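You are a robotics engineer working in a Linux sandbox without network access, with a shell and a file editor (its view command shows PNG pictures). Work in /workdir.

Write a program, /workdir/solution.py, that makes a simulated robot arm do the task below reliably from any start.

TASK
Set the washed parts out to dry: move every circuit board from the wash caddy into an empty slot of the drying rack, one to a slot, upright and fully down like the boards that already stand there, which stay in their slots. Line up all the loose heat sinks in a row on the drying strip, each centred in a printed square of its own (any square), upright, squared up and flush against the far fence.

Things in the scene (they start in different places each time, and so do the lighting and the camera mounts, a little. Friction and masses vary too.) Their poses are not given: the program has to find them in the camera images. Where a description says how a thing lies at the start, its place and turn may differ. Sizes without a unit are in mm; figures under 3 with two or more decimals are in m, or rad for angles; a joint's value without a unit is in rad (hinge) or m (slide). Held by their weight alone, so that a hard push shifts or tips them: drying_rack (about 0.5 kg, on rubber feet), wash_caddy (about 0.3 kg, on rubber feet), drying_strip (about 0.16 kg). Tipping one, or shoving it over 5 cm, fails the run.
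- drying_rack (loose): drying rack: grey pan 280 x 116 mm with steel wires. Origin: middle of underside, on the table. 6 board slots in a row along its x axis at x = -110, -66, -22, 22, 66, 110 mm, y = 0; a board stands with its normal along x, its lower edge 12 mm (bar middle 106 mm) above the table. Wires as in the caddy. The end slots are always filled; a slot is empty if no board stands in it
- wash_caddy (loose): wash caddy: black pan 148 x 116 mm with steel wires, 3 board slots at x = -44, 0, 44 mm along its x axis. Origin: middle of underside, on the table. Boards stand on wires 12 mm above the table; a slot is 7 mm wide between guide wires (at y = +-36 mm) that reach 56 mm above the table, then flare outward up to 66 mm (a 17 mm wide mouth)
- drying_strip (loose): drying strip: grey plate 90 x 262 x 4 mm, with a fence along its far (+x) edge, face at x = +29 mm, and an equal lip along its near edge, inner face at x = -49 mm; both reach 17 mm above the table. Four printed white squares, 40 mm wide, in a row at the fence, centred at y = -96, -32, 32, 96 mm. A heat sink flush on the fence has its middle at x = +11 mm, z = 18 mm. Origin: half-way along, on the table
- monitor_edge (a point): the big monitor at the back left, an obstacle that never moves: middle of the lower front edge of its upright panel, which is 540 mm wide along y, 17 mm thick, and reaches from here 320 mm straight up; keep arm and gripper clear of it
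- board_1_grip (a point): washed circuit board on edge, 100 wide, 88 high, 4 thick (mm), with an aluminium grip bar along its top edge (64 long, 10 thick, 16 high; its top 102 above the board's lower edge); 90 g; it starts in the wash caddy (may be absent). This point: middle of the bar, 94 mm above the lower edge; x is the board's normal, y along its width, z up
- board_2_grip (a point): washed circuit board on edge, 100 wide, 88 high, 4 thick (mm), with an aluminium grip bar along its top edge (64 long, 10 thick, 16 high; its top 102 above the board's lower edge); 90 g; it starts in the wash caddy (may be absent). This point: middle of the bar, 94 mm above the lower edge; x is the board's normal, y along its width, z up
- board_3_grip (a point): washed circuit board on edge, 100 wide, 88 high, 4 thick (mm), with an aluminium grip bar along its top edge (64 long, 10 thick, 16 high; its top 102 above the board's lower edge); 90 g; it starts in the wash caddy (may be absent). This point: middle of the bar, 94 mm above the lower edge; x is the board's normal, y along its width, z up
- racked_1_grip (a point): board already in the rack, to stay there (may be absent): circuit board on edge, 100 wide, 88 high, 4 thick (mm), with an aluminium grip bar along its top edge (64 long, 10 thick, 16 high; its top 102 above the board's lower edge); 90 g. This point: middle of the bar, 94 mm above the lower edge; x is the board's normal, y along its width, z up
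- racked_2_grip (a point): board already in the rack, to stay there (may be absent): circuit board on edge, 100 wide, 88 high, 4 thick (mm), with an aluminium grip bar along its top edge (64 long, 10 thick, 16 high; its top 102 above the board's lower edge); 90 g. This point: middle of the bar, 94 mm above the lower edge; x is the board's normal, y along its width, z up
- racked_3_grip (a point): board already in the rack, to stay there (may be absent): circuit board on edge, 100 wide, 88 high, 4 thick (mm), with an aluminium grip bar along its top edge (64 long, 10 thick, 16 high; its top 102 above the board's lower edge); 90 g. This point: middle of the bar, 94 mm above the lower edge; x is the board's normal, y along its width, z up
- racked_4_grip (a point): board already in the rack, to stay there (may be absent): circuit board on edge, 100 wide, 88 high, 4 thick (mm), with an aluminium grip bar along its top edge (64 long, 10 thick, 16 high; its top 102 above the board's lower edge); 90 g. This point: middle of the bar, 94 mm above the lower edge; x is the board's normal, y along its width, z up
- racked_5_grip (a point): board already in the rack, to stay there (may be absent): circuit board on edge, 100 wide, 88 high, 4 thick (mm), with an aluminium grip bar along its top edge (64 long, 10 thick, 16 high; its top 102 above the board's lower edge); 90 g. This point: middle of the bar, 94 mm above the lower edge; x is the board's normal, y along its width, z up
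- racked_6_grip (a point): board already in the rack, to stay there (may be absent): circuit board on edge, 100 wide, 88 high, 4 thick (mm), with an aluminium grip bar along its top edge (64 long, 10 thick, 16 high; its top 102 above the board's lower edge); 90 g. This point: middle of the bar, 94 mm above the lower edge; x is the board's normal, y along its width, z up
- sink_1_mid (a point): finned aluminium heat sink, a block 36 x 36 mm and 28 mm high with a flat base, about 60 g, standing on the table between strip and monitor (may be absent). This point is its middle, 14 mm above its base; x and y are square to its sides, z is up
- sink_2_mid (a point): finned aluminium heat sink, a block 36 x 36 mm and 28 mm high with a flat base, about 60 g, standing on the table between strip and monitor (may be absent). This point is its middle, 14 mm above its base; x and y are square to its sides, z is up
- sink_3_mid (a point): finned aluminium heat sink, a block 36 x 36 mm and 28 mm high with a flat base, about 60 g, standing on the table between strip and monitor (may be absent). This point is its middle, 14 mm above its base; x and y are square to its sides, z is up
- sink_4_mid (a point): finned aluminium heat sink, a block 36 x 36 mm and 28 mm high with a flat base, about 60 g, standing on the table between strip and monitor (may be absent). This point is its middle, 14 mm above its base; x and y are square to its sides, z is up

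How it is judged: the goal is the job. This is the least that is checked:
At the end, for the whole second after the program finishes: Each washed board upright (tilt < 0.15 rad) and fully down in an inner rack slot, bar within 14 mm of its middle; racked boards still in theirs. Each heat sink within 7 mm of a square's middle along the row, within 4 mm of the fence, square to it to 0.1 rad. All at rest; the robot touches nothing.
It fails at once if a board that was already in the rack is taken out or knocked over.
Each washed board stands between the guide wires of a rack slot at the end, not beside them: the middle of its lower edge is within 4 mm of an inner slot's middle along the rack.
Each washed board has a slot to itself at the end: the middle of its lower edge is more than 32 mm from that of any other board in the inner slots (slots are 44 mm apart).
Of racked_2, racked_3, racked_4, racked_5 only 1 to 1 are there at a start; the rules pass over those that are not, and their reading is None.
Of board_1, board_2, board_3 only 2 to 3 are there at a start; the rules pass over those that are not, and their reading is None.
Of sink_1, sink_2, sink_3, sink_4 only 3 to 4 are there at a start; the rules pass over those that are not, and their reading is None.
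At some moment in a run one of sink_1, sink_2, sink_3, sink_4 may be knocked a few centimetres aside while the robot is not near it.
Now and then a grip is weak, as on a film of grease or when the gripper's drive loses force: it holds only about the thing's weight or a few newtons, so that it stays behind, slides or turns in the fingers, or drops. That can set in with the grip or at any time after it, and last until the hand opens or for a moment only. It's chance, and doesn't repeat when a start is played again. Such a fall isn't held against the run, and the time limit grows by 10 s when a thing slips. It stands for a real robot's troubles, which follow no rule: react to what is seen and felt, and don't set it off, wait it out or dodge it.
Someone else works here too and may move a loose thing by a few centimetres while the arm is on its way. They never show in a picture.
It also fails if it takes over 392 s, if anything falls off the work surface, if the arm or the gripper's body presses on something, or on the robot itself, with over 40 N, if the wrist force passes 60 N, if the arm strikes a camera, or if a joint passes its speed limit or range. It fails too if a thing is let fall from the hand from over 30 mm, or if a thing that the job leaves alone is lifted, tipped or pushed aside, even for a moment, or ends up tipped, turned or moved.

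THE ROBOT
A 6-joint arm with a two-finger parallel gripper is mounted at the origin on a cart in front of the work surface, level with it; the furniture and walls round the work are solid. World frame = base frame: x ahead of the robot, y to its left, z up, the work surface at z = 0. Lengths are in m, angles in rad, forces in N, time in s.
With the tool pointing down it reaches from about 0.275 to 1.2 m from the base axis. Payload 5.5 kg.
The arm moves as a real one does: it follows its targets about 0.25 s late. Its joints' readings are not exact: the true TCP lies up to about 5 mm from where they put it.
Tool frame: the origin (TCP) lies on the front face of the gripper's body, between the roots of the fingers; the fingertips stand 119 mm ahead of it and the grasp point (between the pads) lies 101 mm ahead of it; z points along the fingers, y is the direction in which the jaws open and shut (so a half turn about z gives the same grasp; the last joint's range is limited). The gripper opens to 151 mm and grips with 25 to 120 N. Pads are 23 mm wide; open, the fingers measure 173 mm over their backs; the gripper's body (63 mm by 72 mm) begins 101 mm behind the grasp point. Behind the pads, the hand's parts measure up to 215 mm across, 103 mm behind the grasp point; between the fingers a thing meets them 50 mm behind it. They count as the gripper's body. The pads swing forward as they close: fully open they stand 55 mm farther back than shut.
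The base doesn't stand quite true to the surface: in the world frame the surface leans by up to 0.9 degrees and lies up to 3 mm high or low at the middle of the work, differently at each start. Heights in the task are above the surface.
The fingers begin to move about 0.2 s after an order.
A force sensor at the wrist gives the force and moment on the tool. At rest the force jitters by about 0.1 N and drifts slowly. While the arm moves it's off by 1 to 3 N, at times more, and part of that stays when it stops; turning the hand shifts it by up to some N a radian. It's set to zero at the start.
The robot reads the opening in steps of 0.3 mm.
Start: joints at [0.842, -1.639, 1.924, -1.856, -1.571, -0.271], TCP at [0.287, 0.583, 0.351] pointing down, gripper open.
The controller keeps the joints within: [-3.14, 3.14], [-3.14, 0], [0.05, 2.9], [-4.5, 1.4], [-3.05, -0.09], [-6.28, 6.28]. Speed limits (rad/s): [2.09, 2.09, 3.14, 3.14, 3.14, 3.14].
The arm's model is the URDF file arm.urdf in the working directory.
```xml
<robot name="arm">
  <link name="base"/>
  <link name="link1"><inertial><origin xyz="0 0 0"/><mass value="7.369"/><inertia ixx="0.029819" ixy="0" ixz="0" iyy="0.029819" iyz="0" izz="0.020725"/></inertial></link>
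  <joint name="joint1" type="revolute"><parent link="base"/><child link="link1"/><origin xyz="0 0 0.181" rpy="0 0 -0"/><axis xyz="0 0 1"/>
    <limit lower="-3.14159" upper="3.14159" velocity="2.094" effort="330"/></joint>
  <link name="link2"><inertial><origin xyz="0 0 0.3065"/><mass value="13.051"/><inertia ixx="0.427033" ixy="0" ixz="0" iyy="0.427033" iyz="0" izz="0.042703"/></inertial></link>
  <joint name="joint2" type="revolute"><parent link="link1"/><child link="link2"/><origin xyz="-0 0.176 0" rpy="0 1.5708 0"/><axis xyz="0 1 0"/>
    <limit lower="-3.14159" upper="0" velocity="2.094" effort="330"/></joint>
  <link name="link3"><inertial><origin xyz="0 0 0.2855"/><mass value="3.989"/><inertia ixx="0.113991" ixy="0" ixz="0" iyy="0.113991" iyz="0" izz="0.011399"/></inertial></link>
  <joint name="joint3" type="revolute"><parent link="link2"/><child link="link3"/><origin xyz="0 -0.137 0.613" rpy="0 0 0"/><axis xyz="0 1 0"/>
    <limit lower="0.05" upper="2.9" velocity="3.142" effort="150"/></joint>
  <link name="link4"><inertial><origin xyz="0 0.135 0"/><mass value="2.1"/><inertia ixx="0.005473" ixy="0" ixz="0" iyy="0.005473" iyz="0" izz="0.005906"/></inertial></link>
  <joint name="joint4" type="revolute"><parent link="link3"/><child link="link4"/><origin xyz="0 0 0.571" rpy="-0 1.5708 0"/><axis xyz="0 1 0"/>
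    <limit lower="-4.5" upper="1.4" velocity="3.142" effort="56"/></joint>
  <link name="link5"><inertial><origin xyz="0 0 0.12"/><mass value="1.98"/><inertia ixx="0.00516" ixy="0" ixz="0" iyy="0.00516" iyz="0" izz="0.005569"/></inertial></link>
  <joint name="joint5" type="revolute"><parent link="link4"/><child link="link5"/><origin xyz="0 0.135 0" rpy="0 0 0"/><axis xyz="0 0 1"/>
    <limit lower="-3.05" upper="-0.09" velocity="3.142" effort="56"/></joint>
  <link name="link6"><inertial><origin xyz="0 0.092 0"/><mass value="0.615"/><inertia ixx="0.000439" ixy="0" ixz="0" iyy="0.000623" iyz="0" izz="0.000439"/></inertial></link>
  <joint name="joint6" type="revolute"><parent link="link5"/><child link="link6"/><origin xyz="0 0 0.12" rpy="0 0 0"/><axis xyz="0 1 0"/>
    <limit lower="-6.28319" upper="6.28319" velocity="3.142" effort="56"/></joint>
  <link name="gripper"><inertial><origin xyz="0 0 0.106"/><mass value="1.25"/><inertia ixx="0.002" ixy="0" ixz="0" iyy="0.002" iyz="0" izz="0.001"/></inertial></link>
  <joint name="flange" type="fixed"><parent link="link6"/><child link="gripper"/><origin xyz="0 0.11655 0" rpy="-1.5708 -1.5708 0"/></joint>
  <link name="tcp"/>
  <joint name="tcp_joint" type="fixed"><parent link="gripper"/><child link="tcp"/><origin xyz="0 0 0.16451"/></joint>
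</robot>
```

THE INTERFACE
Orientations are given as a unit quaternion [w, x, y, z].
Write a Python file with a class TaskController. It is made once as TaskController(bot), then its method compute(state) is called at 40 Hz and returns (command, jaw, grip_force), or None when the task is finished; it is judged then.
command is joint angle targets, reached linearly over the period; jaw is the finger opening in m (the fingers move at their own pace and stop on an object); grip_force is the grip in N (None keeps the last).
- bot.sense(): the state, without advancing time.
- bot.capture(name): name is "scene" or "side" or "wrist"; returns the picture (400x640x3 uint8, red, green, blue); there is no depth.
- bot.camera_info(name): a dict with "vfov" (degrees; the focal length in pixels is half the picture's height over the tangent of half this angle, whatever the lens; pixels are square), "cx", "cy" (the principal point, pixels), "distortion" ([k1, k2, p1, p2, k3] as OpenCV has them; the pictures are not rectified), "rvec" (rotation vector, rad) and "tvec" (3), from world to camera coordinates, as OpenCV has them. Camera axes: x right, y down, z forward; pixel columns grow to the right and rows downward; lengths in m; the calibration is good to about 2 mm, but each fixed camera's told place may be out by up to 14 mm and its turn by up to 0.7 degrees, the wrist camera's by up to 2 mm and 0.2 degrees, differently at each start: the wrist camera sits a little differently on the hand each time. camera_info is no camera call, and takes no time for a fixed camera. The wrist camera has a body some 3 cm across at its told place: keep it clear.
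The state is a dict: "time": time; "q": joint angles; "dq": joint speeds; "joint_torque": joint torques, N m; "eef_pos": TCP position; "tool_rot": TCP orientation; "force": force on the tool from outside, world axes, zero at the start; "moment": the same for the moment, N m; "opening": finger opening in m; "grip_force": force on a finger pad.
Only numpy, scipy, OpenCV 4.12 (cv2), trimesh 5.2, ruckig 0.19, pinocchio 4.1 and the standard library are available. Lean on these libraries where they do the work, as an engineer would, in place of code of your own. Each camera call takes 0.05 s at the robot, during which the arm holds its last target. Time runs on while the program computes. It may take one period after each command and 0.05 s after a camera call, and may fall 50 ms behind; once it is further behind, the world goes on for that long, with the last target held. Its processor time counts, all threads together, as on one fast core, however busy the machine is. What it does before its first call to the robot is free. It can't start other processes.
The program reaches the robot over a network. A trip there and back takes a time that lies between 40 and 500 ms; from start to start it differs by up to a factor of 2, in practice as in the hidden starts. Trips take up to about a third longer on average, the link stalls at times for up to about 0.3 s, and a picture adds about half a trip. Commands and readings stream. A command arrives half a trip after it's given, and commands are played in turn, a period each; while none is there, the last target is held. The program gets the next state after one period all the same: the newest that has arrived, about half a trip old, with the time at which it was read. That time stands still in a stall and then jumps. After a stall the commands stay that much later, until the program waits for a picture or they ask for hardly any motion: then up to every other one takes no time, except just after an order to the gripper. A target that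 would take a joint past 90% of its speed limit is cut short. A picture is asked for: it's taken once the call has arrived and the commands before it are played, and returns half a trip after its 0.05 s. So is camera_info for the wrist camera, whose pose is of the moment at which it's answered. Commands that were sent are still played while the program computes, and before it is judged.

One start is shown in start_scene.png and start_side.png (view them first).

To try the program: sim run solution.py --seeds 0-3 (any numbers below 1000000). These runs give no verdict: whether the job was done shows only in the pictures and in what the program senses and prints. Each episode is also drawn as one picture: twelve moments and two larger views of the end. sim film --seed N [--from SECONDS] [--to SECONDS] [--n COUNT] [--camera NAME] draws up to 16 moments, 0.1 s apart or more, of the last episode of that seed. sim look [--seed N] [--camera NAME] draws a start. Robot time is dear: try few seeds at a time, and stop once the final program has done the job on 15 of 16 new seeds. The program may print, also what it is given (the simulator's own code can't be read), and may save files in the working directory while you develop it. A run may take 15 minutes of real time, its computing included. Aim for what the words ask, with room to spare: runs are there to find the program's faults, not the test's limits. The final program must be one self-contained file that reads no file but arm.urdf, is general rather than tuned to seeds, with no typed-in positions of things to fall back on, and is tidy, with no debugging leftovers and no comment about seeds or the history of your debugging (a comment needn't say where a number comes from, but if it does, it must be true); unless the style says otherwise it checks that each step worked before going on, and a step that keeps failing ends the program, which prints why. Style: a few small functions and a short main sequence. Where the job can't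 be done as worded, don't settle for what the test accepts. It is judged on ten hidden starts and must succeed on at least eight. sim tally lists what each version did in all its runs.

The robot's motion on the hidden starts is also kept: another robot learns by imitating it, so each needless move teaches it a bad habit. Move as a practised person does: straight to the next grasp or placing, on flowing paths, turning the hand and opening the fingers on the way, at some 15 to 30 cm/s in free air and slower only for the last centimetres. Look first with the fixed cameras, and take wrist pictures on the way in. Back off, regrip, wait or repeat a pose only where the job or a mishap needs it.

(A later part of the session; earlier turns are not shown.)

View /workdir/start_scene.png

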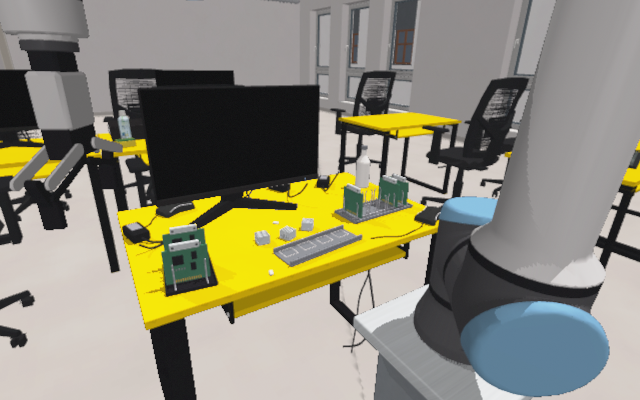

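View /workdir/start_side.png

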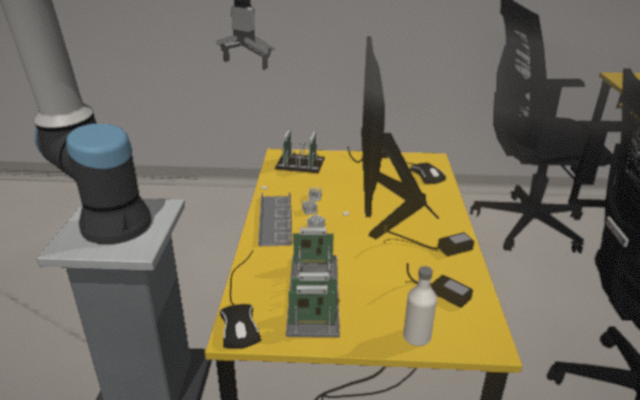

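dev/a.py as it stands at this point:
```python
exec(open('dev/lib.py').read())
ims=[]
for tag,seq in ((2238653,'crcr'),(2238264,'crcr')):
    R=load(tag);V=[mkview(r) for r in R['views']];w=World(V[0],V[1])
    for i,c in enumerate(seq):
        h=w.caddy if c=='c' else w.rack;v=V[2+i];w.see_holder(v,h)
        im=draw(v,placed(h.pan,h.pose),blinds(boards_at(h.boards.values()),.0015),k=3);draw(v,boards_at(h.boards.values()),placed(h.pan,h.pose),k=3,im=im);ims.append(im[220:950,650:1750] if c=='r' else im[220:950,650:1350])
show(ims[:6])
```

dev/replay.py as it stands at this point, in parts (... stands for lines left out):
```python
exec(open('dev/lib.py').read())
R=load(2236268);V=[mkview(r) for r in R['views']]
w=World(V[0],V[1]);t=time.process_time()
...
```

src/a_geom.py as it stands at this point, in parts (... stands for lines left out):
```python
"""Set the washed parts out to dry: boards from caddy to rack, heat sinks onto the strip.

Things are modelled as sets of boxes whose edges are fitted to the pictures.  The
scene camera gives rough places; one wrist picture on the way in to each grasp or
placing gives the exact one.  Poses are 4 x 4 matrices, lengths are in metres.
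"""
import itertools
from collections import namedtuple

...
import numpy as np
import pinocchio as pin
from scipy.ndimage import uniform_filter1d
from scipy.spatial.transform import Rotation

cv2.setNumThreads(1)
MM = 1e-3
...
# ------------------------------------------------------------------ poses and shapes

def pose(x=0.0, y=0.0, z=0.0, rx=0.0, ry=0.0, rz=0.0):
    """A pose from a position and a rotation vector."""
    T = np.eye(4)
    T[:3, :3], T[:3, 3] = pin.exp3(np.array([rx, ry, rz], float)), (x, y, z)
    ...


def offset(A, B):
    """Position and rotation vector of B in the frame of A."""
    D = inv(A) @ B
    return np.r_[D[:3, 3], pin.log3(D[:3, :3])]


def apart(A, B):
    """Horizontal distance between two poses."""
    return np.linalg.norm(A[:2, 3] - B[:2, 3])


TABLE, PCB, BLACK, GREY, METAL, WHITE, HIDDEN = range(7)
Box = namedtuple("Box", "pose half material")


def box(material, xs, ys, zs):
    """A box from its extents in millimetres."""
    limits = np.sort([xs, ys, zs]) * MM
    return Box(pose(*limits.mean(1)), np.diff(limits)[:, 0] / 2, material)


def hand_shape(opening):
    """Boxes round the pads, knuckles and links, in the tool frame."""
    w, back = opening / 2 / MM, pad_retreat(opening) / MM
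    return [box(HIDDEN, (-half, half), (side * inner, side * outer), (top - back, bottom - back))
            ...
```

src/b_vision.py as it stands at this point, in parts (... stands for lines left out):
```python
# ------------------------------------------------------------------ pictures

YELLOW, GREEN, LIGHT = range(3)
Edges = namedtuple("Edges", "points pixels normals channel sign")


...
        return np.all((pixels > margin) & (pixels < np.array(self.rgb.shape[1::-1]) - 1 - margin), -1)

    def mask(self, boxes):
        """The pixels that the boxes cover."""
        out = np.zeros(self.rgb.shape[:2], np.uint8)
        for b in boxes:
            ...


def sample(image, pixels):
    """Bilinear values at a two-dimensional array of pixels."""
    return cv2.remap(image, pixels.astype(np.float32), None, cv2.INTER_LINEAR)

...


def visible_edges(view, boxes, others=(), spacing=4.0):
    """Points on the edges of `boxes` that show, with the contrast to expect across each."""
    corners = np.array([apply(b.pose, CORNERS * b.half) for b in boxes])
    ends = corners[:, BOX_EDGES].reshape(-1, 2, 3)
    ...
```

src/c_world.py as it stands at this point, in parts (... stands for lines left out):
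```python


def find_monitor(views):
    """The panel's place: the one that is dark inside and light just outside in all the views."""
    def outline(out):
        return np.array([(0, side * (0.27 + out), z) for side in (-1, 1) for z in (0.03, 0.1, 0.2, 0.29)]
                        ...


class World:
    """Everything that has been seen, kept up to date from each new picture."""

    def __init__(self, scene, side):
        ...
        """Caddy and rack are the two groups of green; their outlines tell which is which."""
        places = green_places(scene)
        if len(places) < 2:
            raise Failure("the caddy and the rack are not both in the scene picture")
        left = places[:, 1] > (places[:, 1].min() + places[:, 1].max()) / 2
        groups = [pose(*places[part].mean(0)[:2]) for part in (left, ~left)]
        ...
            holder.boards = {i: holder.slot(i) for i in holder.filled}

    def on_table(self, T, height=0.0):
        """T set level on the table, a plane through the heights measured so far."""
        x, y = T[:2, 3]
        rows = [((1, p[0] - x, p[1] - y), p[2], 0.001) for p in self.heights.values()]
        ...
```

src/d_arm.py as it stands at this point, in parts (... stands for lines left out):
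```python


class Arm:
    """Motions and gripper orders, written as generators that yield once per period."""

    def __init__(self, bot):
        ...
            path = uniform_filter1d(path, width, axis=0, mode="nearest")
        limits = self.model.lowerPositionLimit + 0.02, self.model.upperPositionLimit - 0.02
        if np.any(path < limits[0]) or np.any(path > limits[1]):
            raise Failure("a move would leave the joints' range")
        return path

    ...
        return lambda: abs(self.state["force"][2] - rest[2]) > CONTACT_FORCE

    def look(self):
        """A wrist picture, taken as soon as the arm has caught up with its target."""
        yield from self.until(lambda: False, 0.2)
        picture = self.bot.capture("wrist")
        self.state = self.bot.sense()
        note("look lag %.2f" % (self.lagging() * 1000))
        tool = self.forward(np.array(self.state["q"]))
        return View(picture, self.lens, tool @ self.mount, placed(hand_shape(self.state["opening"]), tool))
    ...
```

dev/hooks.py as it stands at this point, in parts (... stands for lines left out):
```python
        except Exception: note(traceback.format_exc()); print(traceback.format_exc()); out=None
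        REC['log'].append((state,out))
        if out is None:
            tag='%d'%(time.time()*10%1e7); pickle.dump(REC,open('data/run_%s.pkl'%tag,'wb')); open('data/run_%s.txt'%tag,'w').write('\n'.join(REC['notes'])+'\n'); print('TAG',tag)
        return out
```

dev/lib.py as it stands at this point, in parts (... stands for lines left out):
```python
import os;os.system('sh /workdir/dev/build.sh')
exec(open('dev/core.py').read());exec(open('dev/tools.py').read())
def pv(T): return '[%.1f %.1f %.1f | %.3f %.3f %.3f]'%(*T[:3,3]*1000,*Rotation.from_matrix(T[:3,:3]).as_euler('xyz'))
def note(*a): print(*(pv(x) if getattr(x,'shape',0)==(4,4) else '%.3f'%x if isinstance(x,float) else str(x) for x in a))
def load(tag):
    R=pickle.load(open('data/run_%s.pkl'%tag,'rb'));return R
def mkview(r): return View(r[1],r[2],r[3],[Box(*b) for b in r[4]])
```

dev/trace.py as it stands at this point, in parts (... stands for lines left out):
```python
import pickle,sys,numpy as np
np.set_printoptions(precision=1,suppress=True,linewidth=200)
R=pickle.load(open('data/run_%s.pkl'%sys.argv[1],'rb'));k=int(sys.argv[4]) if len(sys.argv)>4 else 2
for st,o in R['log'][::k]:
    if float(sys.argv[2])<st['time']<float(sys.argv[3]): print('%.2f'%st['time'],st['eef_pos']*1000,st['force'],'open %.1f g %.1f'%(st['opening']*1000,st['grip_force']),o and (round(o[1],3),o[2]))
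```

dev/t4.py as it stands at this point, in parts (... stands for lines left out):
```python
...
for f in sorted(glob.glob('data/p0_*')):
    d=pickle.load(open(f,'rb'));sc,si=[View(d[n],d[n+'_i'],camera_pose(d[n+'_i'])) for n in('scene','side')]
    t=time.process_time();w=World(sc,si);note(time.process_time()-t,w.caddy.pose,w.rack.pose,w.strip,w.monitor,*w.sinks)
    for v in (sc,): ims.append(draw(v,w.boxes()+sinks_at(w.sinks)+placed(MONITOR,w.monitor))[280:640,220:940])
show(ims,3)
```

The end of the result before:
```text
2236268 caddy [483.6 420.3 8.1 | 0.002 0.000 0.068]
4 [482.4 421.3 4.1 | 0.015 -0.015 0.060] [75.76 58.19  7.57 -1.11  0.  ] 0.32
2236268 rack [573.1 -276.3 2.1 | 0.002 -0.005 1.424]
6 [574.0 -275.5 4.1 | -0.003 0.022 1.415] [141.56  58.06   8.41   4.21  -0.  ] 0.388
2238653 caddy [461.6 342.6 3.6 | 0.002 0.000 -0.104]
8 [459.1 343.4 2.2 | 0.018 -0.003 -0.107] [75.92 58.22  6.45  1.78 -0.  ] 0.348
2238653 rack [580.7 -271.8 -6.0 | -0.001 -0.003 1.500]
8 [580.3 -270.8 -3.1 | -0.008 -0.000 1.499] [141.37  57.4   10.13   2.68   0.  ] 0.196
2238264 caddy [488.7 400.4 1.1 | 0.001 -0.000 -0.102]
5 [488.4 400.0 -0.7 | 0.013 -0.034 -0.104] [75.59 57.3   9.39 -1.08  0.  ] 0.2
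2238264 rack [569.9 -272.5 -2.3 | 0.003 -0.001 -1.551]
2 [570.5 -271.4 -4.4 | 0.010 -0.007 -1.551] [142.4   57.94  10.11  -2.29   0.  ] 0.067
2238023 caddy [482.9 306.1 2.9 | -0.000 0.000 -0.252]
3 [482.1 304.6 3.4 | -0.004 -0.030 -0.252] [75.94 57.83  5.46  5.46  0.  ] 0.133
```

```bash
cd /workdir; cat > dev/cal2.py <<'E'
exec(open('dev/lib.py').read())
nt=note;note=lambda *a:None
_ve=visible_edges;ONLY=[False]
def visible_edges(*a,**k):
    e=_ve(*a,**k);return Edges(*(x[e.channel==YELLOW] for x in e)) if ONLY[0] else e
D=[]
for tag,seq in ((2236268,'cr'),(2238653,'crcr'),(2238264,'crcrc'),(2238023,'c')):
    R=load(tag);V=[mkview(r) for r in R['views']];w=World(V[0],V[1])
    for i,c in enumerate(seq):
        h=w.caddy if c=='c' else w.rack;v=V[2+i];w.see_holder(v,h);D.append((tag,c,v,h.pose,dict(h.boards),h))
for c0,Ls in (('c',(74,75,76,77)),('r',(140,141,142,143))):
  for tag,c,v,T0,boards,h in D:
    if c!=c0:continue
    zs=[]
    for B in boards.values():
        B,q=fit(v,BOARD,B,(.01,.01,.01,.005,.05,.05),placed(h.pan,T0),(3,2,2,2));zs.append(round(B[2,3]*1000-106,1))
    out=''
    for L,H in [(L,10) for L in Ls]+[(Ls[1],6),(Ls[0],6)]:
        pan=[box(BLACK,(-L,L),(-58,58),(0,H))];o=blinds(boards_at(boards.values()),.002);ONLY[0]=True
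        T,q=fit(v,pan,T0,(.03,.03,.03,.004,.004,.1),o,(4,3,2,2,2));e=visible_edges(v,placed(pan,T),o,2.);d,s=match_edges(v,e,2);ONLY[0]=False
        out+=' | %d/%d z%.1f e%.2f'%(L,H,T[2,3]*1000,np.average(np.minimum(abs(d),1),weights=s))
    print(tag,c,out,np.array(zs))
E
python dev/cal2.py
```

```text
2236268 c  | 74/10 z13.1 e0.14 | 75/10 z8.3 e0.18 | 76/10 z3.6 e0.15 | 77/10 z-1.0 e0.19 | 75/6 z12.3 e0.18 | 74/6 z17.0 e0.17 [5.7 9.4]
2238653 c  | 74/10 z8.6 e0.12 | 75/10 z3.8 e0.20 | 76/10 z-1.1 e0.12 | 77/10 z-1.5 e0.23 | 75/6 z7.7 e0.21 | 74/6 z3.6 e0.15 [-2.5 -1.4]
2238653 c  | 74/10 z9.2 e0.16 | 75/10 z4.3 e0.25 | 76/10 z-0.7 e0.15 | 77/10 z-5.1 e0.22 | 75/6 z8.3 e0.26 | 74/6 z3.6 e0.32 [-1.1]
2238264 c  | 74/10 z5.9 e0.18 | 75/10 z1.1 e0.22 | 76/10 z-3.7 e0.17 | 77/10 z-8.4 e0.22 | 75/6 z5.1 e0.22 | 74/6 z9.9 e0.19 [ 5.8 -2.7]
2238264 c  | 74/10 z4.7 e0.15 | 75/10 z-0.3 e0.20 | 76/10 z-5.1 e0.13 | 77/10 z-6.3 e0.19 | 75/6 z-0.4 e0.21 | 74/6 z-0.7 e0.20 [-6.2 -3.9]
2238264 c  | 74/10 z6.5 e0.22 | 75/10 z1.7 e0.28 | 76/10 z-3.2 e0.21 | 77/10 z-7.6 e0.26 | 75/6 z5.7 e0.29 | 74/6 z1.5 e0.36 [2.1]
2238023 c  | 74/10 z7.8 e0.12 | 75/10 z3.0 e0.16 | 76/10 z-1.9 e0.12 | 77/10 z-6.4 e0.15 | 75/6 z7.0 e0.17 | 74/6 z11.8 e0.12 [-2.3 -1.  -3.6]
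2236268 r  | 140/10 z-2.4 e0.16 | 141/10 z-2.3 e0.17 | 142/10 z-1.2 e0.17 | 143/10 z-3.2 e0.14 | 141/6 z3.8 e0.17 | 140/6 z3.8 e0.16 [ 1.6 -3.8 -5.1]
2238653 r  | 140/10 z-7.5 e0.08 | 141/10 z-7.5 e0.11 | 142/10 z-7.4 e0.11 | 143/10 z-7.9 e0.11 | 141/6 z-2.5 e0.11 | 140/6 z-2.6 e0.09 [-11.  -20.4 -10.1]
2238653 r  | 140/10 z-7.5 e0.14 | 141/10 z-7.5 e0.17 | 142/10 z-7.3 e0.18 | 143/10 z-8.1 e0.15 | 141/6 z-2.2 e0.18 | 140/6 z-2.2 e0.14 [-12.6 -15.1 -10.1 -10.7]
2238264 r  | 140/10 z-3.5 e0.10 | 141/10 z-3.6 e0.11 | 142/10 z-3.7 e0.10 | 143/10 z-3.7 e0.12 | 141/6 z1.5 e0.12 | 140/6 z1.5 e0.12 [-9.1 -9.2 -5.9]
2238264 r  | 140/10 z-3.6 e0.11 | 141/10 z-3.6 e0.14 | 142/10 z-3.7 e0.10 | 143/10 z-3.7 e0.14 | 141/6 z1.9 e0.14 | 140/6 z1.7 e0.13 [ -9.8 -10.2  -7.9  -3.1]
```

```bash
cd /workdir; cat > src/a_geom.py <<'E'
"""Set the washed parts out to dry: boards from caddy to rack, heat sinks onto the strip.

Things are modelled as sets of boxes, whose edges are fitted to the pictures.  The
fixed cameras give rough places; one wrist picture on the way in to each grasp or
placing gives the exact one.  The main sequence is job(), at the end of the file.
Poses are 4 x 4 matrices; lengths are in metres unless a box() is being drawn.
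"""
import itertools
from collections import namedtuple

import cv2
import numpy as np
import pinocchio as pin
from scipy.ndimage import uniform_filter1d

cv2.setNumThreads(1)
MM = 1e-3
DT = 1 / 40
QUARTER = np.pi / 2


class Mishap(Exception):
    """A step did not work; the job looks again and carries on."""


class Failure(Exception):
    """The job cannot be finished; the message says why."""


# ---------------------------------------------------------------- poses and boxes

def pose(x=0.0, y=0.0, z=0.0, rx=0.0, ry=0.0, rz=0.0):
    """A pose from a position and a rotation vector."""
    T = np.eye(4)
    T[:3, :3], T[:3, 3] = pin.exp3(np.array([rx, ry, rz], float)), (x, y, z)
    return T


inv = np.linalg.inv


def apply(T, points):
    return np.asarray(points) @ T[:3, :3].T + T[:3, 3]


def offset(A, B):
    """Position and rotation vector of B in the frame of A."""
    D = inv(A) @ B
    return np.r_[D[:3, 3], pin.log3(D[:3, :3])]


def raised(T, height):
    return pose(z=height) @ T


def heading(T):
    return np.arctan2(T[1, 0], T[0, 0])


def apart(A, B):
    """Horizontal distance between two poses."""
    return np.linalg.norm(A[:2, 3] - B[:2, 3])


def grid(*axes):
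    return np.stack(np.meshgrid(*axes, indexing="ij"), -1).reshape(-1, len(axes))


def steps(limit, step):
    """Evenly spaced values from -limit to limit, zero among them."""
    return np.arange(-round(limit / step), round(limit / step) + 1) * step


TABLE, PCB, BLACK, GREY, METAL, WHITE, HIDDEN = range(7)
Box = namedtuple("Box", "pose half material")
CORNERS = grid((-1, 1), (-1, 1), (-1, 1))
BOX_EDGES = np.array([(i, j) for i, j in itertools.combinations(range(8), 2)
                      if np.abs(CORNERS[i] - CORNERS[j]).sum() == 2])


def box(material, xs, ys, zs):
    """A box from its extents in millimetres."""
    limits = np.sort([xs, ys, zs]) * MM
    return Box(pose(*limits.mean(1)), np.diff(limits)[:, 0] / 2, material)


def placed(shape, *poses):
    """The boxes of a shape, set down at each of the poses."""
    return [Box(T @ b.pose, b.half, b.material) for T in poses for b in shape]


def blinds(boxes, margin):
    """Enlarged boxes, behind which a fit does not look for edges."""
    return [Box(b.pose, b.half + margin, HIDDEN) for b in boxes]


def corners(boxes):
    return np.array([apply(b.pose, CORNERS * b.half) for b in boxes])


def lowest(boxes):
    return corners(boxes)[..., 2].min()


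def gap(first, second):
    """A lower bound on the distance between two sets of boxes (separating axes)."""
    (A, a), (B, b) = ((np.array([x.pose for x in boxes]), np.array([x.half for x in boxes]))
                      for boxes in (first, second))
    between = np.linalg.norm(A[:, None, :3, 3] - B[:, :3, 3], axis=2)
    i, j = np.nonzero(between - np.linalg.norm(a, axis=1)[:, None] - np.linalg.norm(b, axis=1) < 0.03)
    U, V = A[i, :3, :3].transpose(0, 2, 1), B[j, :3, :3].transpose(0, 2, 1)
    axes = np.concatenate([U, V, np.cross(U[:, :, None], V[:, None]).reshape(-1, 9, 3)], 1)
    axes /= np.linalg.norm(axes, axis=2, keepdims=True) + 1e-9
    room = (np.abs(axes @ (A[i, :3, 3] - B[j, :3, 3])[..., None])
            - np.abs(axes @ A[i, :3, :3]) @ a[i, :, None] - np.abs(axes @ B[j, :3, :3]) @ b[j, :, None])
    return room.max(1).min(initial=0.03)


# ---------------------------------------------------------------- shapes of things and hand

BOARD = [box(METAL, (-5, 5), (-32, 32), (-8, 8)),           # origin: middle of the bar
         box(PCB, (-2, 2), (-50, 50), (-94, -6))]
SINK = [box(METAL, (-18, 18), (-18, 18), (-14, -8))] + [    # origin: its middle
    box(METAL, (-18, 18), (y - 1.4, y + 1.4), (-14, 14)) for y in np.linspace(-16.6, 16.6, 6)]
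SINK_BLOCK = [box(METAL, (-18, 18), (-18, 18), (-14, 14))]
CADDY = [box(BLACK, (-76, 76), (-58, 58), (0, 8))]          # the pans with their rims
RACK = [box(GREY, (-142, 142), (-58, 58), (0, 8))]
WIRES = [box(METAL, (-13, 13), (y - 2, y + 2), (-98, -38)) for y in (-36, 36)]      # of one slot
STRIP = [box(GREY, xs, (-131, 131), (0, top))
         for xs, top in (((-49, 29), 4), ((29, 35), 17), ((-55, -49), 17))]
PRINT = [box(WHITE, xs, (y + y0, y + y1), (4, 4.2)) for y in (-96, -32, 32, 96)
         for xs, y0, y1 in (((-10, 29), -21, -19), ((-10, 29), 19, 21), ((-10.3, -8.3), -19, 19))]
MONITOR = [box(BLACK, (-12, 29), (-285, 285), (-15, 335))]  # with room for the error in its place
SURFACE = [box(TABLE, (-400, 400), (-400, 400), (-50, 0))]
CADDY_SLOTS = [pose(x * MM, 0, 0.106) for x in (-44, 0, 44)]
RACK_SLOTS = [pose(x * MM, 0, 0.106) for x in (-110, -66, -22, 22, 66, 110)]
SQUARES = [pose(0.011, y * MM, 0.018) for y in (-96, -32, 32, 96)]

GRASP = pose(z=0.101)       # from the TCP to the middle of the shut pads
TIP = 0.018                 # from there to the fingertips
DOWN = pose(rx=np.pi)       # tool pointing down, its camera towards +x
HAND_BODY = [box(HIDDEN, (-36, 36), (-38, 38), (-165, 0)), box(HIDDEN, (30, 116), (-30, 20), (-125, -85)),
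             box(HIDDEN, (-50, 50), (-50, 50), (-345, -165))]


def pad_retreat(opening):
    """How far the pads stand behind their shut place, taking their links as 80 mm long."""
    return 0.08 - np.sqrt(0.08 ** 2 - (opening / 2) ** 2)


def fingers(opening):
    """Boxes round the pads, knuckles and links, in the tool frame."""
    w, back = max(opening, 0) / 2 / MM, pad_retreat(opening) / MM
    return [box(HIDDEN, (-half, half), (side * inner, side * outer), (root - back, end - back))
            for half, inner, outer, root, end in ((11.5, w, w + 13, 83, 119), (12, w, w + 22, 58, 90),
                                                  (18, w + 3, w + 38, 30, 70), (18, 7, w + 34, -10, 45))
            for side in (1, -1)]


def hand_state(tool):
    """A tool pose as grasp point, lean and turn; the turn is pi with the camera towards the robot."""
    back = -tool[:3, 2]
    lean = np.cross((0, 0, 1), back) / np.sinc(np.arccos(min(back[2], 1)) / np.pi)
    return np.r_[(tool @ GRASP)[:3, 3], lean[:2], heading(pose(0, 0, 0, *-lean) @ tool) % (2 * np.pi)]


def tool_at(state):
    return pose(*state[:5]) @ pose(rz=state[5]) @ DOWN @ inv(GRASP)
E
cat > src/b_vision.py <<'E'


# ---------------------------------------------------------------- pictures and edge fitting

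YELLOW, GREEN, LIGHT = range(3)
Edges = namedtuple("Edges", "points pixels normals channel sign")
Fit = namedtuple("Fit", "pose quality count")       # share of the edge points that match, and their number


class View:
    """A rectified picture with its camera's pose and the boxes that block the view.

    Of the two sets of colour channels, `kind` is nearly blind to shadows and picks
    out the right edge; `linear` then locates that edge without bias.
    """

    def __init__(self, picture, lens, camera, hand=()):
        self.eye, self.to_camera, self.hand = camera[:3, 3], inv(camera), list(hand)
        self.size = np.array(picture.shape[1::-1])
        self.focal = self.size[1] / 2 / np.tan(np.radians(lens["vfov"]) / 2)
        self.centre = np.array([lens["cx"], lens["cy"]])
        K = np.array([[self.focal, 0, lens["cx"]], [0, self.focal, lens["cy"]], [0, 0, 1]])
        maps = cv2.initUndistortRectifyMap(K, np.asarray(lens["distortion"], float), None, K,
                                           picture.shape[1::-1], cv2.CV_32FC1)
        self.rgb = cv2.remap(picture.astype(np.float32), *maps, cv2.INTER_LINEAR,
                             borderMode=cv2.BORDER_REPLICATE)
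        r, g, b = cv2.split(cv2.GaussianBlur(self.rgb, (3, 3), 0.6))
        self.linear = cv2.merge([(r + g) / 2 - b, g - r, b])
        self.kind = cv2.merge([np.clip(((np.minimum(r, g) - b) / (r + 20) - 0.25) / 0.3, 0, 1),
                               np.clip((np.minimum(g - r, 3 * (g - b)) / (g + 20) - 0.06) / 0.18, 0, 1),
                               np.log(b + 30) / 0.25])
        self.slopes = {}

    def project(self, points):
        p = apply(self.to_camera, points)
        return p[..., :2] / np.maximum(p[..., 2:], 0.01) * self.focal + self.centre

    def rays(self, pixels):
        flat = (pixels - self.centre) / self.focal
        return np.c_[flat, np.ones(len(flat))] @ self.to_camera[:3, :3]

    def back_project(self, pixels, height):
        rays = self.rays(pixels)
        return self.eye + rays * (height - self.eye[2]) / np.minimum(rays[:, 2:], -1e-3)

    def contains(self, pixels):
        return np.all((pixels > 4) & (pixels < self.size - 5), -1)

    def shows(self, points):
        """Which of the points are in the picture and not behind the hand."""
        pixels = self.project(points)
        return self.contains(pixels) & (cast(self, pixels, self.hand)[0] < 0)

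    def mask(self, boxes):
        """The pixels that the boxes cover."""
        out = np.zeros(self.rgb.shape[:2], np.uint8)
        for points in corners(boxes):
            cv2.fillConvexPoly(out, cv2.convexHull(np.round(self.project(points)).astype(np.int32)), 1)
        return out > 0

    def slope(self, blur):
        """Gradients of the `kind` channels, scaled so that a full step gives one."""
        if blur not in self.slopes:
            smooth = cv2.GaussianBlur(self.kind, (0, 0), blur)
            self.slopes[blur] = [cv2.Sobel(smooth, -1, *d, scale=0.32 * blur) for d in ((1, 0), (0, 1))]
        return self.slopes[blur]


def sample(image, pixels):
    """Bilinear values at a two-dimensional array of pixels."""
    return cv2.remap(image.astype(np.float32, copy=False), pixels.astype(np.float32), None, cv2.INTER_LINEAR)


def pixels_of(mask, step):
    return np.argwhere(mask[::step, ::step])[:, ::-1] * step


def cast(view, pixels, boxes):
    """For each pixel: which box it shows (-1: none), how deep, and whether on a face that looks up."""
    frames, half = np.array([b.pose for b in boxes]), np.array([b.half for b in boxes], np.float32)
    axes = frames[:, :3, :3].transpose(0, 2, 1)
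    eye = (axes @ (view.eye - frames[:, :3, 3])[..., None]).astype(np.float32)
    rays = (axes @ view.rays(pixels).T + 1e-12).astype(np.float32)
    middle, span = -eye / rays, half[..., None] / np.abs(rays)
    enter = middle - span
    depth = enter.max(1)
    depth[(depth > (middle + span).min(1)) | (depth < 0)] = np.inf
    first, n = depth.argmin(0), np.arange(len(pixels))
    up = np.abs(axes[first, enter[first, :, n].argmax(1), 2]) > 0.7
    return np.where(np.isfinite(depth[first, n]), first, -1), depth[first, n], up


def visible_edges(view, boxes, others=(), spacing=3.0):
    """Points on the edges of `boxes` that show, with the contrast to expect across each."""
    ends = corners(boxes)[:, BOX_EDGES].reshape(-1, 2, 3)
    along = np.diff(view.project(ends), axis=1)[:, 0]
    length = np.linalg.norm(along, axis=1) + 1e-9
    count = np.minimum(length / spacing, 50).astype(int)
    edge = np.repeat(np.arange(len(ends)), count)
    share = (np.arange(len(edge)) - (count.cumsum() - count)[edge] + 0.5) / count[edge]
    points = ends[edge, 0] + share[:, None] * (ends[edge, 1] - ends[edge, 0])
    normals = (along[:, ::-1] * (1, -1) / length[:, None])[edge]
    pixels, scene = view.project(points), [*boxes, *others, *view.hand]
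    hit, depth, up = (a.reshape(2, -1) for a in
                      cast(view, np.vstack([pixels + 0.4 * normals, pixels - 0.4 * normals]), scene))
    material, own = np.array([b.material for b in scene] + [TABLE])[hit], hit == edge // len(BOX_EDGES)
    in_front = own.any(0) & (own | (depth > apply(view.to_camera, points)[:, 2] - 0.003)).all(0)
    channel = np.select([(material == TABLE).any(0), (material == PCB).any(0)], [YELLOW, GREEN], LIGHT)
    lightness = 0.7 * material + up * (material >= GREY)
    level = np.choose(channel, [material == TABLE, material == PCB, lightness])
    sign = np.sign(level[0] - level[1])
    keep = (in_front & view.contains(pixels) & (sign != 0) & (material != HIDDEN).all(0)
            & ~(material == GREY).all(0))
    return Edges(*(a[keep] for a in (points, pixels, normals, channel, sign)))


def match_edges(view, edges, reach):
    """Look along each edge's normal for its contrast: distance in pixels, and strength from 0 to 1."""
    line, n = steps(reach + 3, 0.5), np.arange(len(edges.pixels))
    pixels = edges.pixels[:, None] + line[:, None] * edges.normals[:, None]

    def rise(image, span):
        profile = sample(image, pixels)[n, :, edges.channel] * edges.sign[:, None]
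        return np.roll(profile, -span, 1) - np.roll(profile, span, 1)

    contrast = rise(view.kind, 3)
    best = (np.cbrt(contrast) * np.exp(-0.5 * (line / reach) ** 2) * (np.abs(line) <= reach)).argmax(1)
    sharp = rise(view.linear, 1) * (np.abs(line - line[best, None]) <= 2)
    weight = np.maximum(sharp - 0.4 * sharp.max(1, keepdims=True), 0) + 1e-9
    return weight @ line / weight.sum(1), np.clip((contrast[n, best] - 0.1) / 0.5, 0, 1)


def fit(view, shape, start, sigma, others=(), reaches=(5, 3, 2, 2), prior=None):
    """Fit a shape's edges to a picture, looking for them within ever fewer pixels.

    `sigma` says how far the pose may depart from `prior` in each of its six freedoms.
    """
    T, prior = start, start if prior is None else prior
    stiffness = np.diag(1 / np.square(sigma))
    for reach in reaches:
        edges = visible_edges(view, placed(shape, T), others)
        if len(edges.points) < 12:
            return Fit(start, 0.0, 0)
        distance, strength = match_edges(view, edges, reach)
        pull = np.stack([((view.project(edges.points + 1e-5 * axis) - edges.pixels) * edges.normals).sum(1)
                         for axis in T[:3, :3].T], 1) / 1e-5
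        J, step, error = np.c_[pull, np.cross(apply(inv(T), edges.points), pull)], np.zeros(6), offset(prior, T)
        trust = strength * np.where((edges.channel == LIGHT) & (reach > 4), 0.2, 1)
        for scale in (1.0, 0.7, 0.5, 0.35):
            weight = trust / (1 + ((distance - J @ step) / (scale * reach)) ** 2) ** 2
            step = np.linalg.solve(J.T * weight @ J + stiffness, J.T * weight @ distance - stiffness @ error)
        T = T @ pose(*step)
    return Fit(T, np.mean(np.sqrt(strength) * (np.abs(distance - J @ step) < 1.2)), len(distance))


def edge_scores(view, edges, points, blur):
    """How well the picture shows each edge (columns) at each set of trial points (rows)."""
    pixels, n = view.project(points), np.arange(len(edges.points))
    contrast = sum(sample(image, pixels)[:, n, edges.channel] * edges.normals[:, axis]
                   for axis, image in enumerate(view.slope(blur)))
    return np.clip(contrast * edges.sign, -0.5, 1)


def search(view, shape, guesses, radius, step, others=()):
    """The best match of a shape among the guesses, each slid over a horizontal grid, and its score."""
    slides = grid(steps(radius, step), steps(radius, step), [0])
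    blur = max(1, round(0.6 * step * view.focal / np.linalg.norm(guesses[0][:3, 3] - view.eye)))
    best = guesses[0], 0.0
    for T in guesses:
        edges = visible_edges(view, placed(shape, T), others, max(4.0, 2.5 * blur))
        if len(edges.points) >= 8:
            score = np.average(edge_scores(view, edges, edges.points + slides[:, None], blur), 1,
                               np.where(edges.channel == LIGHT, 0.3, 1))
            if score.max() > best[1]:
                best = pose(*slides[score.argmax()]) @ T, score.max()
    return best


def turns(T, limit, step):
    """T turned about the vertical through its origin."""
    return [pose(*T[:3, 3], rz=angle) @ pose(*-T[:3, 3]) @ T for angle in steps(limit, step)]


def locate(view, shape, guess, radius=0.07, turn=0.3, others=()):
    """A coarse search round a guess, then a fine one."""
    rough, _ = search(view, shape, turns(guess, turn, 0.1), radius, max(0.007, radius / 16), others)
    return search(view, shape, turns(rough, 0.075, 0.025), 0.009, 0.003, others)


def support(result):
    """Matching edge points less the others: for choosing between shapes that show different edges."""
    return (2 * result.quality - 1) * result.count
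E
cat > src/c_world.py <<'E'


# ---------------------------------------------------------------- finding things

# How far fit() may move a thing along and about its own x, y and z.
ON_TABLE = (0.03, 0.03, 0.003, 0.005, 0.005, 0.2)
NUDGED = (0.003, 0.003, 0.0003, 0.001, 0.001, 0.02)
IN_SLOT = (0.003, 0.01, 0.0005, 0.005, 0.04, 0.03)
STANDING = (0.01, 0.01, 0.001, 0.005, 0.005, 0.2)
ANYHOW = (0.008, 0.008, 0.008, 0.2, 0.2, 0.2)

# The ways in which a fallen thing lies on a level surface, its own top towards +y where it can be.
SINK_RESTS = [pose(z=0.014), pose(z=0.018, rx=-QUARTER), pose(z=0.018, rx=-QUARTER) @ pose(rz=QUARTER),
              pose(z=0.014, rx=np.pi)]
BOARD_FLAT = pose(0, 0.045, 0.0053, rx=0.035 - QUARTER) @ pose(rz=-QUARTER)


def table_mask(view):
    """The pixels within the outline of the yellow surface within the arm's reach."""
    pixels = pixels_of(view.kind[..., YELLOW] > 0.7, 2)
    pixels = pixels[np.linalg.norm(view.back_project(pixels, 0.0), axis=1) < 1.1]
    out = np.zeros(view.rgb.shape[:2], np.uint8)
    if len(pixels) > 2:
        cv2.fillConvexPoly(out, cv2.convexHull(pixels.astype(np.int32)), 1)
    return out > 0


def green_patches(view, known=()):
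    """Middle pixels of the patches of circuit board outside the known boxes, largest first."""
    r, g, b = cv2.split(cv2.blur(view.rgb, (3, 3)))
    green = np.minimum(g - 0.65 * r - 0.35 * b, 2 * (g - b)) > 0.06 * (g + 40)      # holds up in yellow glare
    green &= (view.kind[..., YELLOW] < 0.3) & ~view.mask(known)
    green = cv2.morphologyEx(green.astype(np.uint8), cv2.MORPH_OPEN, np.ones((4, 4)))
    _, _, stats, middles = cv2.connectedComponentsWithStats(green)
    places = view.back_project(middles[1:], 0.05)
    area = stats[1:, cv2.CC_STAT_AREA] * (np.linalg.norm(places - view.eye, axis=1) / view.focal) ** 2
    order = [i for i in np.argsort(-area) if area[i] > 1.5e-4 and np.linalg.norm(places[i]) < 1.1]
    return middles[1:][order]


def find_monitor(views):
    """The panel's place: the one that is dark inside and light just outside in all the views."""
    def outline(out):
        return np.vstack([grid([0], (-0.27 - out, 0.27 + out), (0.03, 0.1, 0.2, 0.29)),
                          grid([0], (-0.24, -0.16, 0.16, 0.24), (-out, 0.32 + out))])

    def best(places, blur):
        score = 0
        for view in views:
            dark = cv2.GaussianBlur((view.rgb.max(2) < 75).astype(np.float32), (0, 0), blur)
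            inside, outside = (sample(dark, view.project(places[:, None] + points)).mean(1)
                               for points in (outline(-0.015), outline(0.015) - (0.015, 0, 0)))
            score = score + 2 * inside - outside
        return places[score.argmax()]

    rough = best(grid(np.arange(0.3, 1.2, 0.025), steps(0.6, 0.04), np.arange(0, 0.2, 0.03)), 4)
    return pose(*best(rough + grid(*[steps(0.04, 0.005)] * 3), 1.5))


def fit_in_slot(view, slot, pan):
    """A board in a slot; it may lean a little, and stand off centre along the slot."""
    guesses = [slot @ pose(z=-0.094) @ pose(ry=lean) @ pose(0, y, 0.094)
               for lean in steps(0.05, 0.05) for y in steps(0.008, 0.008)]
    rough, _ = search(view, BOARD, guesses, 0, 0.003, pan)
    return fit(view, BOARD, rough, IN_SLOT, pan, (6, 3, 2), slot)


def slot_is_green(view, slot):
    """Whether a board's top edge shows beside its bar; None if that part is out of sight."""
    points = apply(slot, grid(steps(0.007, 0.001), (-0.044, -0.04, 0.04, 0.044), [-0.006]))
    seen = view.shows(points).reshape(-1, 4).all(0)
    green = sample(view.kind[..., GREEN], view.project(points).reshape(-1, 4, 2)).max(0)
    return green[seen].mean() > 0.6 if seen.any() else None


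def fit_sink(view, floor, others):
    """A heat sink near the pose `floor` on a level surface: upright if it can be, else as it fell."""
    def resting(rest, turn):
        rough, _ = search(view, SINK_BLOCK, turns(floor @ rest, 0.8 * turn, 0.2), 0.009, 0.003, others)
        level = rough @ inv(rest)
        level = fit(view, placed(SINK_BLOCK, rest), level, STANDING, others, (5, 3)).pose
        fits = [fit(view, placed(SINK, rest), level @ pose(rz=angle), STANDING, others, (3, 2, 2))
                for angle in (0, QUARTER * turn)]
        return [result._replace(pose=result.pose @ rest) for result in fits]

    best = max(resting(SINK_RESTS[0], 1), key=support)
    if 0 < best.quality < 0.7:
        fits = resting(SINK_RESTS[1], 2) + resting(SINK_RESTS[2], 2) + resting(SINK_RESTS[3], 1)
        for tilt, angle in itertools.product(0.3 * np.vstack([np.eye(2), -np.eye(2)]), (0, QUARTER)):
            guess = raised(best.pose, 0.006) @ pose(0, 0, 0, *tilt) @ pose(rz=angle)
            rough, _ = search(view, SINK, [guess], 0.009, 0.003, others)
            fits.append(fit(view, SINK, rough, ANYHOW, others))
        other = max(fits, key=support)
        if other.quality > best.quality + 0.1 and support(other) > support(best):
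            return other
    return best


def fit_fallen_board(view, pixel, table, others):
    """A board that lies or leans with its green patch near a pixel; `table` sets a pose on the table."""
    fits = []
    for lean in (0.0, 0.35, 0.7, 1.05, 1.3, QUARTER, 1.85):
        rest = pose(z=0.006 + 0.05 * abs(np.cos(lean)), rx=-lean) @ pose(z=0.05, rz=-QUARTER)
        middle = table(pose(*view.back_project(pixel[None], 0.006 + 0.05 * abs(np.cos(lean)))[0]))
        guesses = [middle @ pose(rz=angle) @ rest for angle in steps(np.pi, 0.2)]
        rough, _ = search(view, BOARD, guesses, 0.04, 0.008, others)
        fits.append(fit(view, BOARD, rough, np.multiply(ANYHOW, 2), others, (12, 8, 6, 4, 3, 2, 2)))
    best = max(fits, key=support)
    top = best.pose[:3, 2]
    level = table(pose(*apply(best.pose, (0, 0, -0.045)), rz=np.arctan2(-top[0], top[1])))
    flat = fit(view, placed(BOARD, BOARD_FLAT), level, STANDING, others, (8, 5, 3, 2, 2))
    note("  fallen", best.pose, best.quality, "flat", flat.pose @ BOARD_FLAT, flat.quality)
    return flat._replace(pose=flat.pose @ BOARD_FLAT) if flat.quality > best.quality - 0.06 else best


def fit_held(view, shape, hand, others):
    """How a held shape (drawn in the grasp frame `hand`) has shifted, and whether it has slipped."""
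    edges = visible_edges(view, placed(shape, hand), others, 2.0)
    slips = grid(steps(0.012, 0.002), np.arange(-0.004, 0.027, 0.002), steps(0.6, 0.04))
    x, y, z = apply(inv(hand), edges.points[::max(1, len(edges.points) // 150)]).T
    edges = Edges(*(a[::max(1, len(edges.points) // 150)] for a in edges))
    cos, sin = np.cos(slips[:, 2:]), np.sin(slips[:, 2:])
    points = np.stack([cos * x + sin * z + slips[:, :1], y + 0 * cos, cos * z - sin * x + slips[:, 1:2]], -1)
    score = np.average(edge_scores(view, edges, apply(hand, points), 2), 1, 0.1 + np.abs(edges.normals[:, 1]))
    firm = fit(view, shape, hand, (0.001, 0.002, 0.0002, 0.002, 0.003, 0.002), others, (6, 4, 3, 2))
    best = firm, agreement(view, placed(shape, firm.pose), others) + 0.12
    note("  held firm", pv(inv(hand) @ firm.pose), firm.quality, best[1] - 0.12)
    for dx, dz, angle in slips[np.argsort(-score)[:40:8]] if best[1] < 0.9 else ():
        start = hand @ pose(dx, offset(hand, firm.pose)[1], dz, ry=angle)
        loose = fit(view, shape, start, (0.004, 0.001, 0.004, 0.002, 0.08, 0.002), others, (5, 3, 2))
        best = max(best, (loose, agreement(view, placed(shape, loose.pose), others)), key=lambda b: b[1])
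    note("  held best", pv(inv(hand) @ best[0].pose), best[0].quality, best[1])
    return inv(hand) @ best[0].pose, best[0] is not firm


def agreement(view, boxes, others):
    """The share of matching edges, counting most those that a slip between the pads would move."""
    edges = visible_edges(view, boxes, others, 1.5)
    if len(edges.points) < 12:
        return 0.0
    distance, strength = match_edges(view, edges, 3)
    return np.average(np.sqrt(strength) * (np.abs(distance) < 2), weights=0.03 + edges.normals[:, 1] ** 2)


# ---------------------------------------------------------------- what stands where

class Fixture:
    """The caddy, the rack or the strip, with the boards in its slots (slot number -> pose)."""

    def __init__(self, name, shape, slots=(), filled=()):
        self.name, self.shape, self.slots, self.pose = name, shape, slots, np.eye(4)
        self.boards = {i: slots[i] for i in filled}
        self.well_seen = set()

    def slot(self, i):
        return self.pose @ self.slots[i]

    def move_to(self, T):
        self.boards = {i: T @ inv(self.pose) @ board for i, board in self.boards.items()}
        self.pose = T

    def boxes(self):
        return placed(self.shape, self.pose) + placed(BOARD, *self.boards.values())

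    def outline(self):
        return placed(self.boxes(), inv(self.pose))

    def wires(self):
        return placed(WIRES, *map(self.slot, range(len(self.slots))))


class World:
    """Everything that has been seen, kept up to date from each new picture."""

    def __init__(self, scene, side):
        self.caddy = Fixture("caddy", CADDY, CADDY_SLOTS, (0, 1, 2))
        self.rack = Fixture("rack", RACK, RACK_SLOTS, (0, 5))
        self.strip = Fixture("strip", STRIP)
        self.fixtures = self.caddy, self.rack, self.strip
        self.heights, self.fallen, self.sinks, self.clutter = {}, [], [], []
        self.find_fixtures(scene)
        self.monitor = find_monitor([scene, side])
        for place in self.sink_places(scene):
            T, score = search(scene, SINK_BLOCK, turns(raised(place, 0.014), 0.6, 0.3), 0.009, 0.003)
            if score > 0.38 and self.strip.pose[0, 3] < T[0, 3] < self.monitor[0, 3]:
                self.sinks.append(T)
        self.sink_count = int(np.clip(len(self.sinks), 3, 4))
        self.board_count, self.racked_count = None, 3
        self.lost_at, self.checked = self.caddy.pose, set()

    def find_fixtures(self, scene):
        """Caddy and rack are the two groups of green; the strip lies between them."""
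        places = scene.back_project(green_patches(scene), 0.05)
        if len(places) < 2:
            raise Failure("the caddy and the rack are not both in the scene picture")
        left = places[:, 1] > (places[:, 1].min() + places[:, 1].max()) / 2
        groups = [pose(*places[part].mean(0)[:2]) for part in (left, ~left)]
        caddy, rack = ([locate(scene, holder.outline(), T, 0.07, QUARTER) for T in groups]
                       for holder in (self.caddy, self.rack))
        pair = max((caddy[0], rack[1]), (caddy[1], rack[0]), key=lambda p: p[0][1] + p[1][1])
        self.caddy.move_to(pair[0][0])
        self.rack.move_to(pair[1][0])
        middle = (self.caddy.pose[:3, 3] + self.rack.pose[:3, 3]) / 2
        self.strip.move_to(locate(scene, STRIP, pose(*middle), 0.2, 0.5)[0])
        inner = max(range(1, 5), key=lambda i: search(scene, BOARD, [self.rack.slot(i)], 0.006, 0.003,
                                                      self.rack.boxes())[1])
        self.rack.boards[inner] = self.rack.slot(inner)

    def on_table(self, T):
        """T set level on the table, a plane through the heights measured so far."""
        x, y = T[:2, 3]
        rows = [((1, p[0] - x, p[1] - y), p[2], 0.001) for p in self.heights.values()]
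        rows += [((1, 0, 0), 0, 0.008), ((0, 1, 0), 0, 0.007), ((0, 0, 1), 0, 0.007)]
        A, b, sigma = (np.array(column) for column in zip(*rows))
        z, slope_x, slope_y = np.linalg.lstsq(A / sigma[:, None], b / sigma, rcond=None)[0]
        return pose(x, y, z, slope_y, -slope_x) @ pose(rz=heading(T))

    def on_strip(self, T):
        x, y, _ = apply(inv(self.strip.pose), T[:3, 3])
        return -0.052 < x < 0.032 and abs(y) < 0.131

    def floor(self, T):
        """T set level on what lies under it: the strip's plate or the table."""
        if self.on_strip(T):
            local = inv(self.strip.pose) @ T
            return self.strip.pose @ pose(*local[:2, 3], 0.004, rz=heading(local))
        return self.on_table(T)

    def lined_up(self, sink):
        local = inv(self.strip.pose) @ sink
        square = min(SQUARES, key=lambda T: apart(T, local))
        x, y, _ = np.abs(local[:3, 3] - square[:3, 3])
        askew = abs(np.sin(2 * heading(local))) / 2
        return x < 0.0025 and y < 0.0045 and askew < 0.06 and local[2, 2] > 0.99

    def boards_missing(self):
        seen = len(self.caddy.boards) + len(self.rack.boards) + len(self.fallen)
        return 0 if self.board_count is None else self.board_count - seen

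    def boxes(self, but=None):
        """The fixtures, boards and heat sinks as the cameras see them."""
        return ([b for fixture in self.fixtures for b in fixture.boxes()]
                + placed(BOARD, *(T for T in self.fallen if T is not but))
                + placed(SINK_BLOCK, *(T for T in self.sinks if T is not but)))

    def obstacles(self, near, but=None):
        return (self.boxes(but) + self.caddy.wires() + self.rack.wires() + self.clutter
                + placed(MONITOR, self.monitor) + placed(SURFACE, self.on_table(near)))

    def see_holder(self, view, holder):
        """Measure the caddy or the rack, and the boards in it."""
        cover = blinds(placed(BOARD, *self.fallen), 0.004)
        T, _ = locate(view, holder.outline(), self.on_table(holder.pose), others=cover)
        T = fit(view, holder.shape, T, NUDGED, cover + blinds(placed(BOARD, *(T @ s for s in holder.slots)), 0.004)).pose
        fits, boards = {}, {}
        for i, slot in enumerate(holder.slots):
            fits[i], green = fit_in_slot(view, T @ slot, placed(holder.shape, T) + cover), slot_is_green(view, T @ slot)
            if fits[i].quality > (0.3 if green else 0.55) or green is None and i in holder.boards:
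                boards[i] = fits[i].pose if fits[i].quality > 0.3 else T @ slot
        result = fit(view, holder.shape, T, ON_TABLE, cover + blinds(placed(BOARD, *boards.values()), 0.0015),
                     (8, 5, 3, 2, 2), self.on_table(T))
        note(holder.name, result.pose, result.quality, "was", holder.pose, [(i, round(float(f.quality), 2), slot_is_green(view, T @ holder.slots[i])) for i, f in fits.items()])
        if result.quality < 0.6:
            raise Mishap(f"the {holder.name} was not recognised")
        holder.pose, self.heights[holder.name] = result.pose, result.pose[:3, 3]
        holder.boards = {i: fit(view, BOARD, board, IN_SLOT, placed(holder.shape, holder.pose), (3, 2), holder.slot(i)).pose
                         for i, board in boards.items()}
        holder.well_seen = {i for i in boards if fits[i].quality > 0.55}
        note("   boards", {i: pv(inv(holder.slot(i)) @ B) for i, B in holder.boards.items()})

    def see_strip(self, view):
        """Measure the strip, and the heat sinks in view."""
        fallen = blinds(placed(BOARD, *self.fallen), 0.004)
        T, _ = locate(view, STRIP, self.on_table(self.strip.pose), others=fallen)
        self.move_fixture(self.strip, fit(view, STRIP, T, ON_TABLE, fallen, (8, 5, 3), self.on_table(T)).pose)
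        seen = self.see_sinks(view)
        result = fit(view, STRIP + PRINT, self.strip.pose, ON_TABLE, fallen + blinds(placed(SINK_BLOCK, *self.sinks), 0.003),
                     (3, 2, 2), self.on_table(self.strip.pose))
        note("strip", result.pose, result.quality, [pv(inv(result.pose) @ S) + str(self.lined_up(S)) for S in seen if self.on_strip(S)])
        if result.quality < 0.6:
            raise Mishap("the strip was not recognised")
        self.strip.pose, self.heights["strip"] = result.pose, result.pose[:3, 3]

    def move_fixture(self, fixture, T):
        if fixture is self.strip:
            self.sinks = [T @ inv(fixture.pose) @ S if self.on_strip(S) else S for S in self.sinks]
        fixture.move_to(T)

    def see_surroundings(self, view):
        """Follow the fixtures that are partly in view, which someone may have moved."""
        for fixture in self.fixtures:
            cover = blinds(placed(BOARD, *fixture.boards.values(), *self.fallen) + fixture.wires()
                           + placed(SINK_BLOCK, *self.sinks), 0.003)
            result = fit(view, fixture.shape, fixture.pose, NUDGED, cover, (8, 4, 2))
            if result.count > 30 and result.quality < 0.6:
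                T, _ = locate(view, fixture.outline(), self.on_table(fixture.pose), 0.05, 0.2)
                result = fit(view, fixture.shape, T, NUDGED, cover, (8, 4, 2))
            note("  around", fixture.name, result.quality, result.count, pv(inv(fixture.pose) @ result.pose))
            if result.count > 30 and result.quality > 0.7:
                self.move_fixture(fixture, result.pose)

    def metal_mask(self, view):
        """Pixels that may belong to heat sinks, and pixels of which nothing can be said."""
        known = self.caddy.boxes() + self.rack.boxes() + placed(BOARD, *self.fallen)
        unknown, strip = view.mask(blinds(known, 0.002) + view.hand), view.mask(blinds(self.strip.boxes(), 0.001))
        metal = (view.kind[..., :LIGHT].max(2) < 0.5) & (view.rgb[..., 2] > 40) & table_mask(view) & ~unknown
        if not view.hand:
            return metal & ~strip, unknown
        r, _, b = cv2.split(cv2.GaussianBlur(view.rgb, (0, 0), 1.5))
        blueness = (b - r) / (b + r + 1)        # the strip's grey is bluer than aluminium, in light or shade
        if (metal & strip).any():
            metal &= ~strip | (blueness < np.percentile(blueness[metal & strip], 70) - 0.025)
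        return metal, unknown

    def sink_places(self, view):
        """Places on the table or the strip where a heat sink would fill such pixels."""
        metal, unknown = self.metal_mask(view)
        body = np.array([(0.014 * np.cos(a), 0.014 * np.sin(a), z)
                         for a in np.arange(8) * np.pi / 4 for z in (-0.011, 0.011)] + [(0, 0, 0)] * 2)
        places = view.back_project(pixels_of(metal, 3), self.on_table(self.strip.pose)[2, 3] + 0.016)
        pixels, found = view.project(places[:, None] + body), []
        while len(places) and len(found) < 16:
            evidence = cv2.GaussianBlur(metal + np.float32(0.3) * unknown, (0, 0), 0.002 * view.focal / view.eye[2])
            score = sample(evidence, pixels).mean(1)
            if score.max() < 0.68:
                break
            found.append(self.floor(pose(*places[score.argmax()])))
            metal &= ~view.mask(placed(SINK_BLOCK, raised(found[-1], 0.014)))
        return found

    def see_sinks(self, view):
        """Measure the heat sinks in view, and forget those that are no longer where they were."""
        seen, places = [], self.sink_places(view)
        fixed = [b for fixture in self.fixtures for b in fixture.boxes()] + placed(BOARD, *self.fallen)
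        for place in places:
            if not view.shows(apply(place, (CORNERS * 0.018 + (0, 0, 0.018)) * (1, 1, 0.8))).mean() > 0.6:
                continue
            neighbours = [raised(T, 0.014) for T in places if T is not place]
            others = [b for b in fixed + blinds(placed(SINK_BLOCK, *neighbours), 0) if apart(b.pose, place) < b.half.max() + 0.08]
            result = fit_sink(view, place, others)
            note("  sink", result.pose, result.quality, result.count)
            if result.quality > 0.5 and all(apart(result.pose, T) > 0.026 for T in seen):
                seen.append(result.pose)
        unseen = [S for S in self.sinks if all(apart(S, T) > 0.035 for T in seen)
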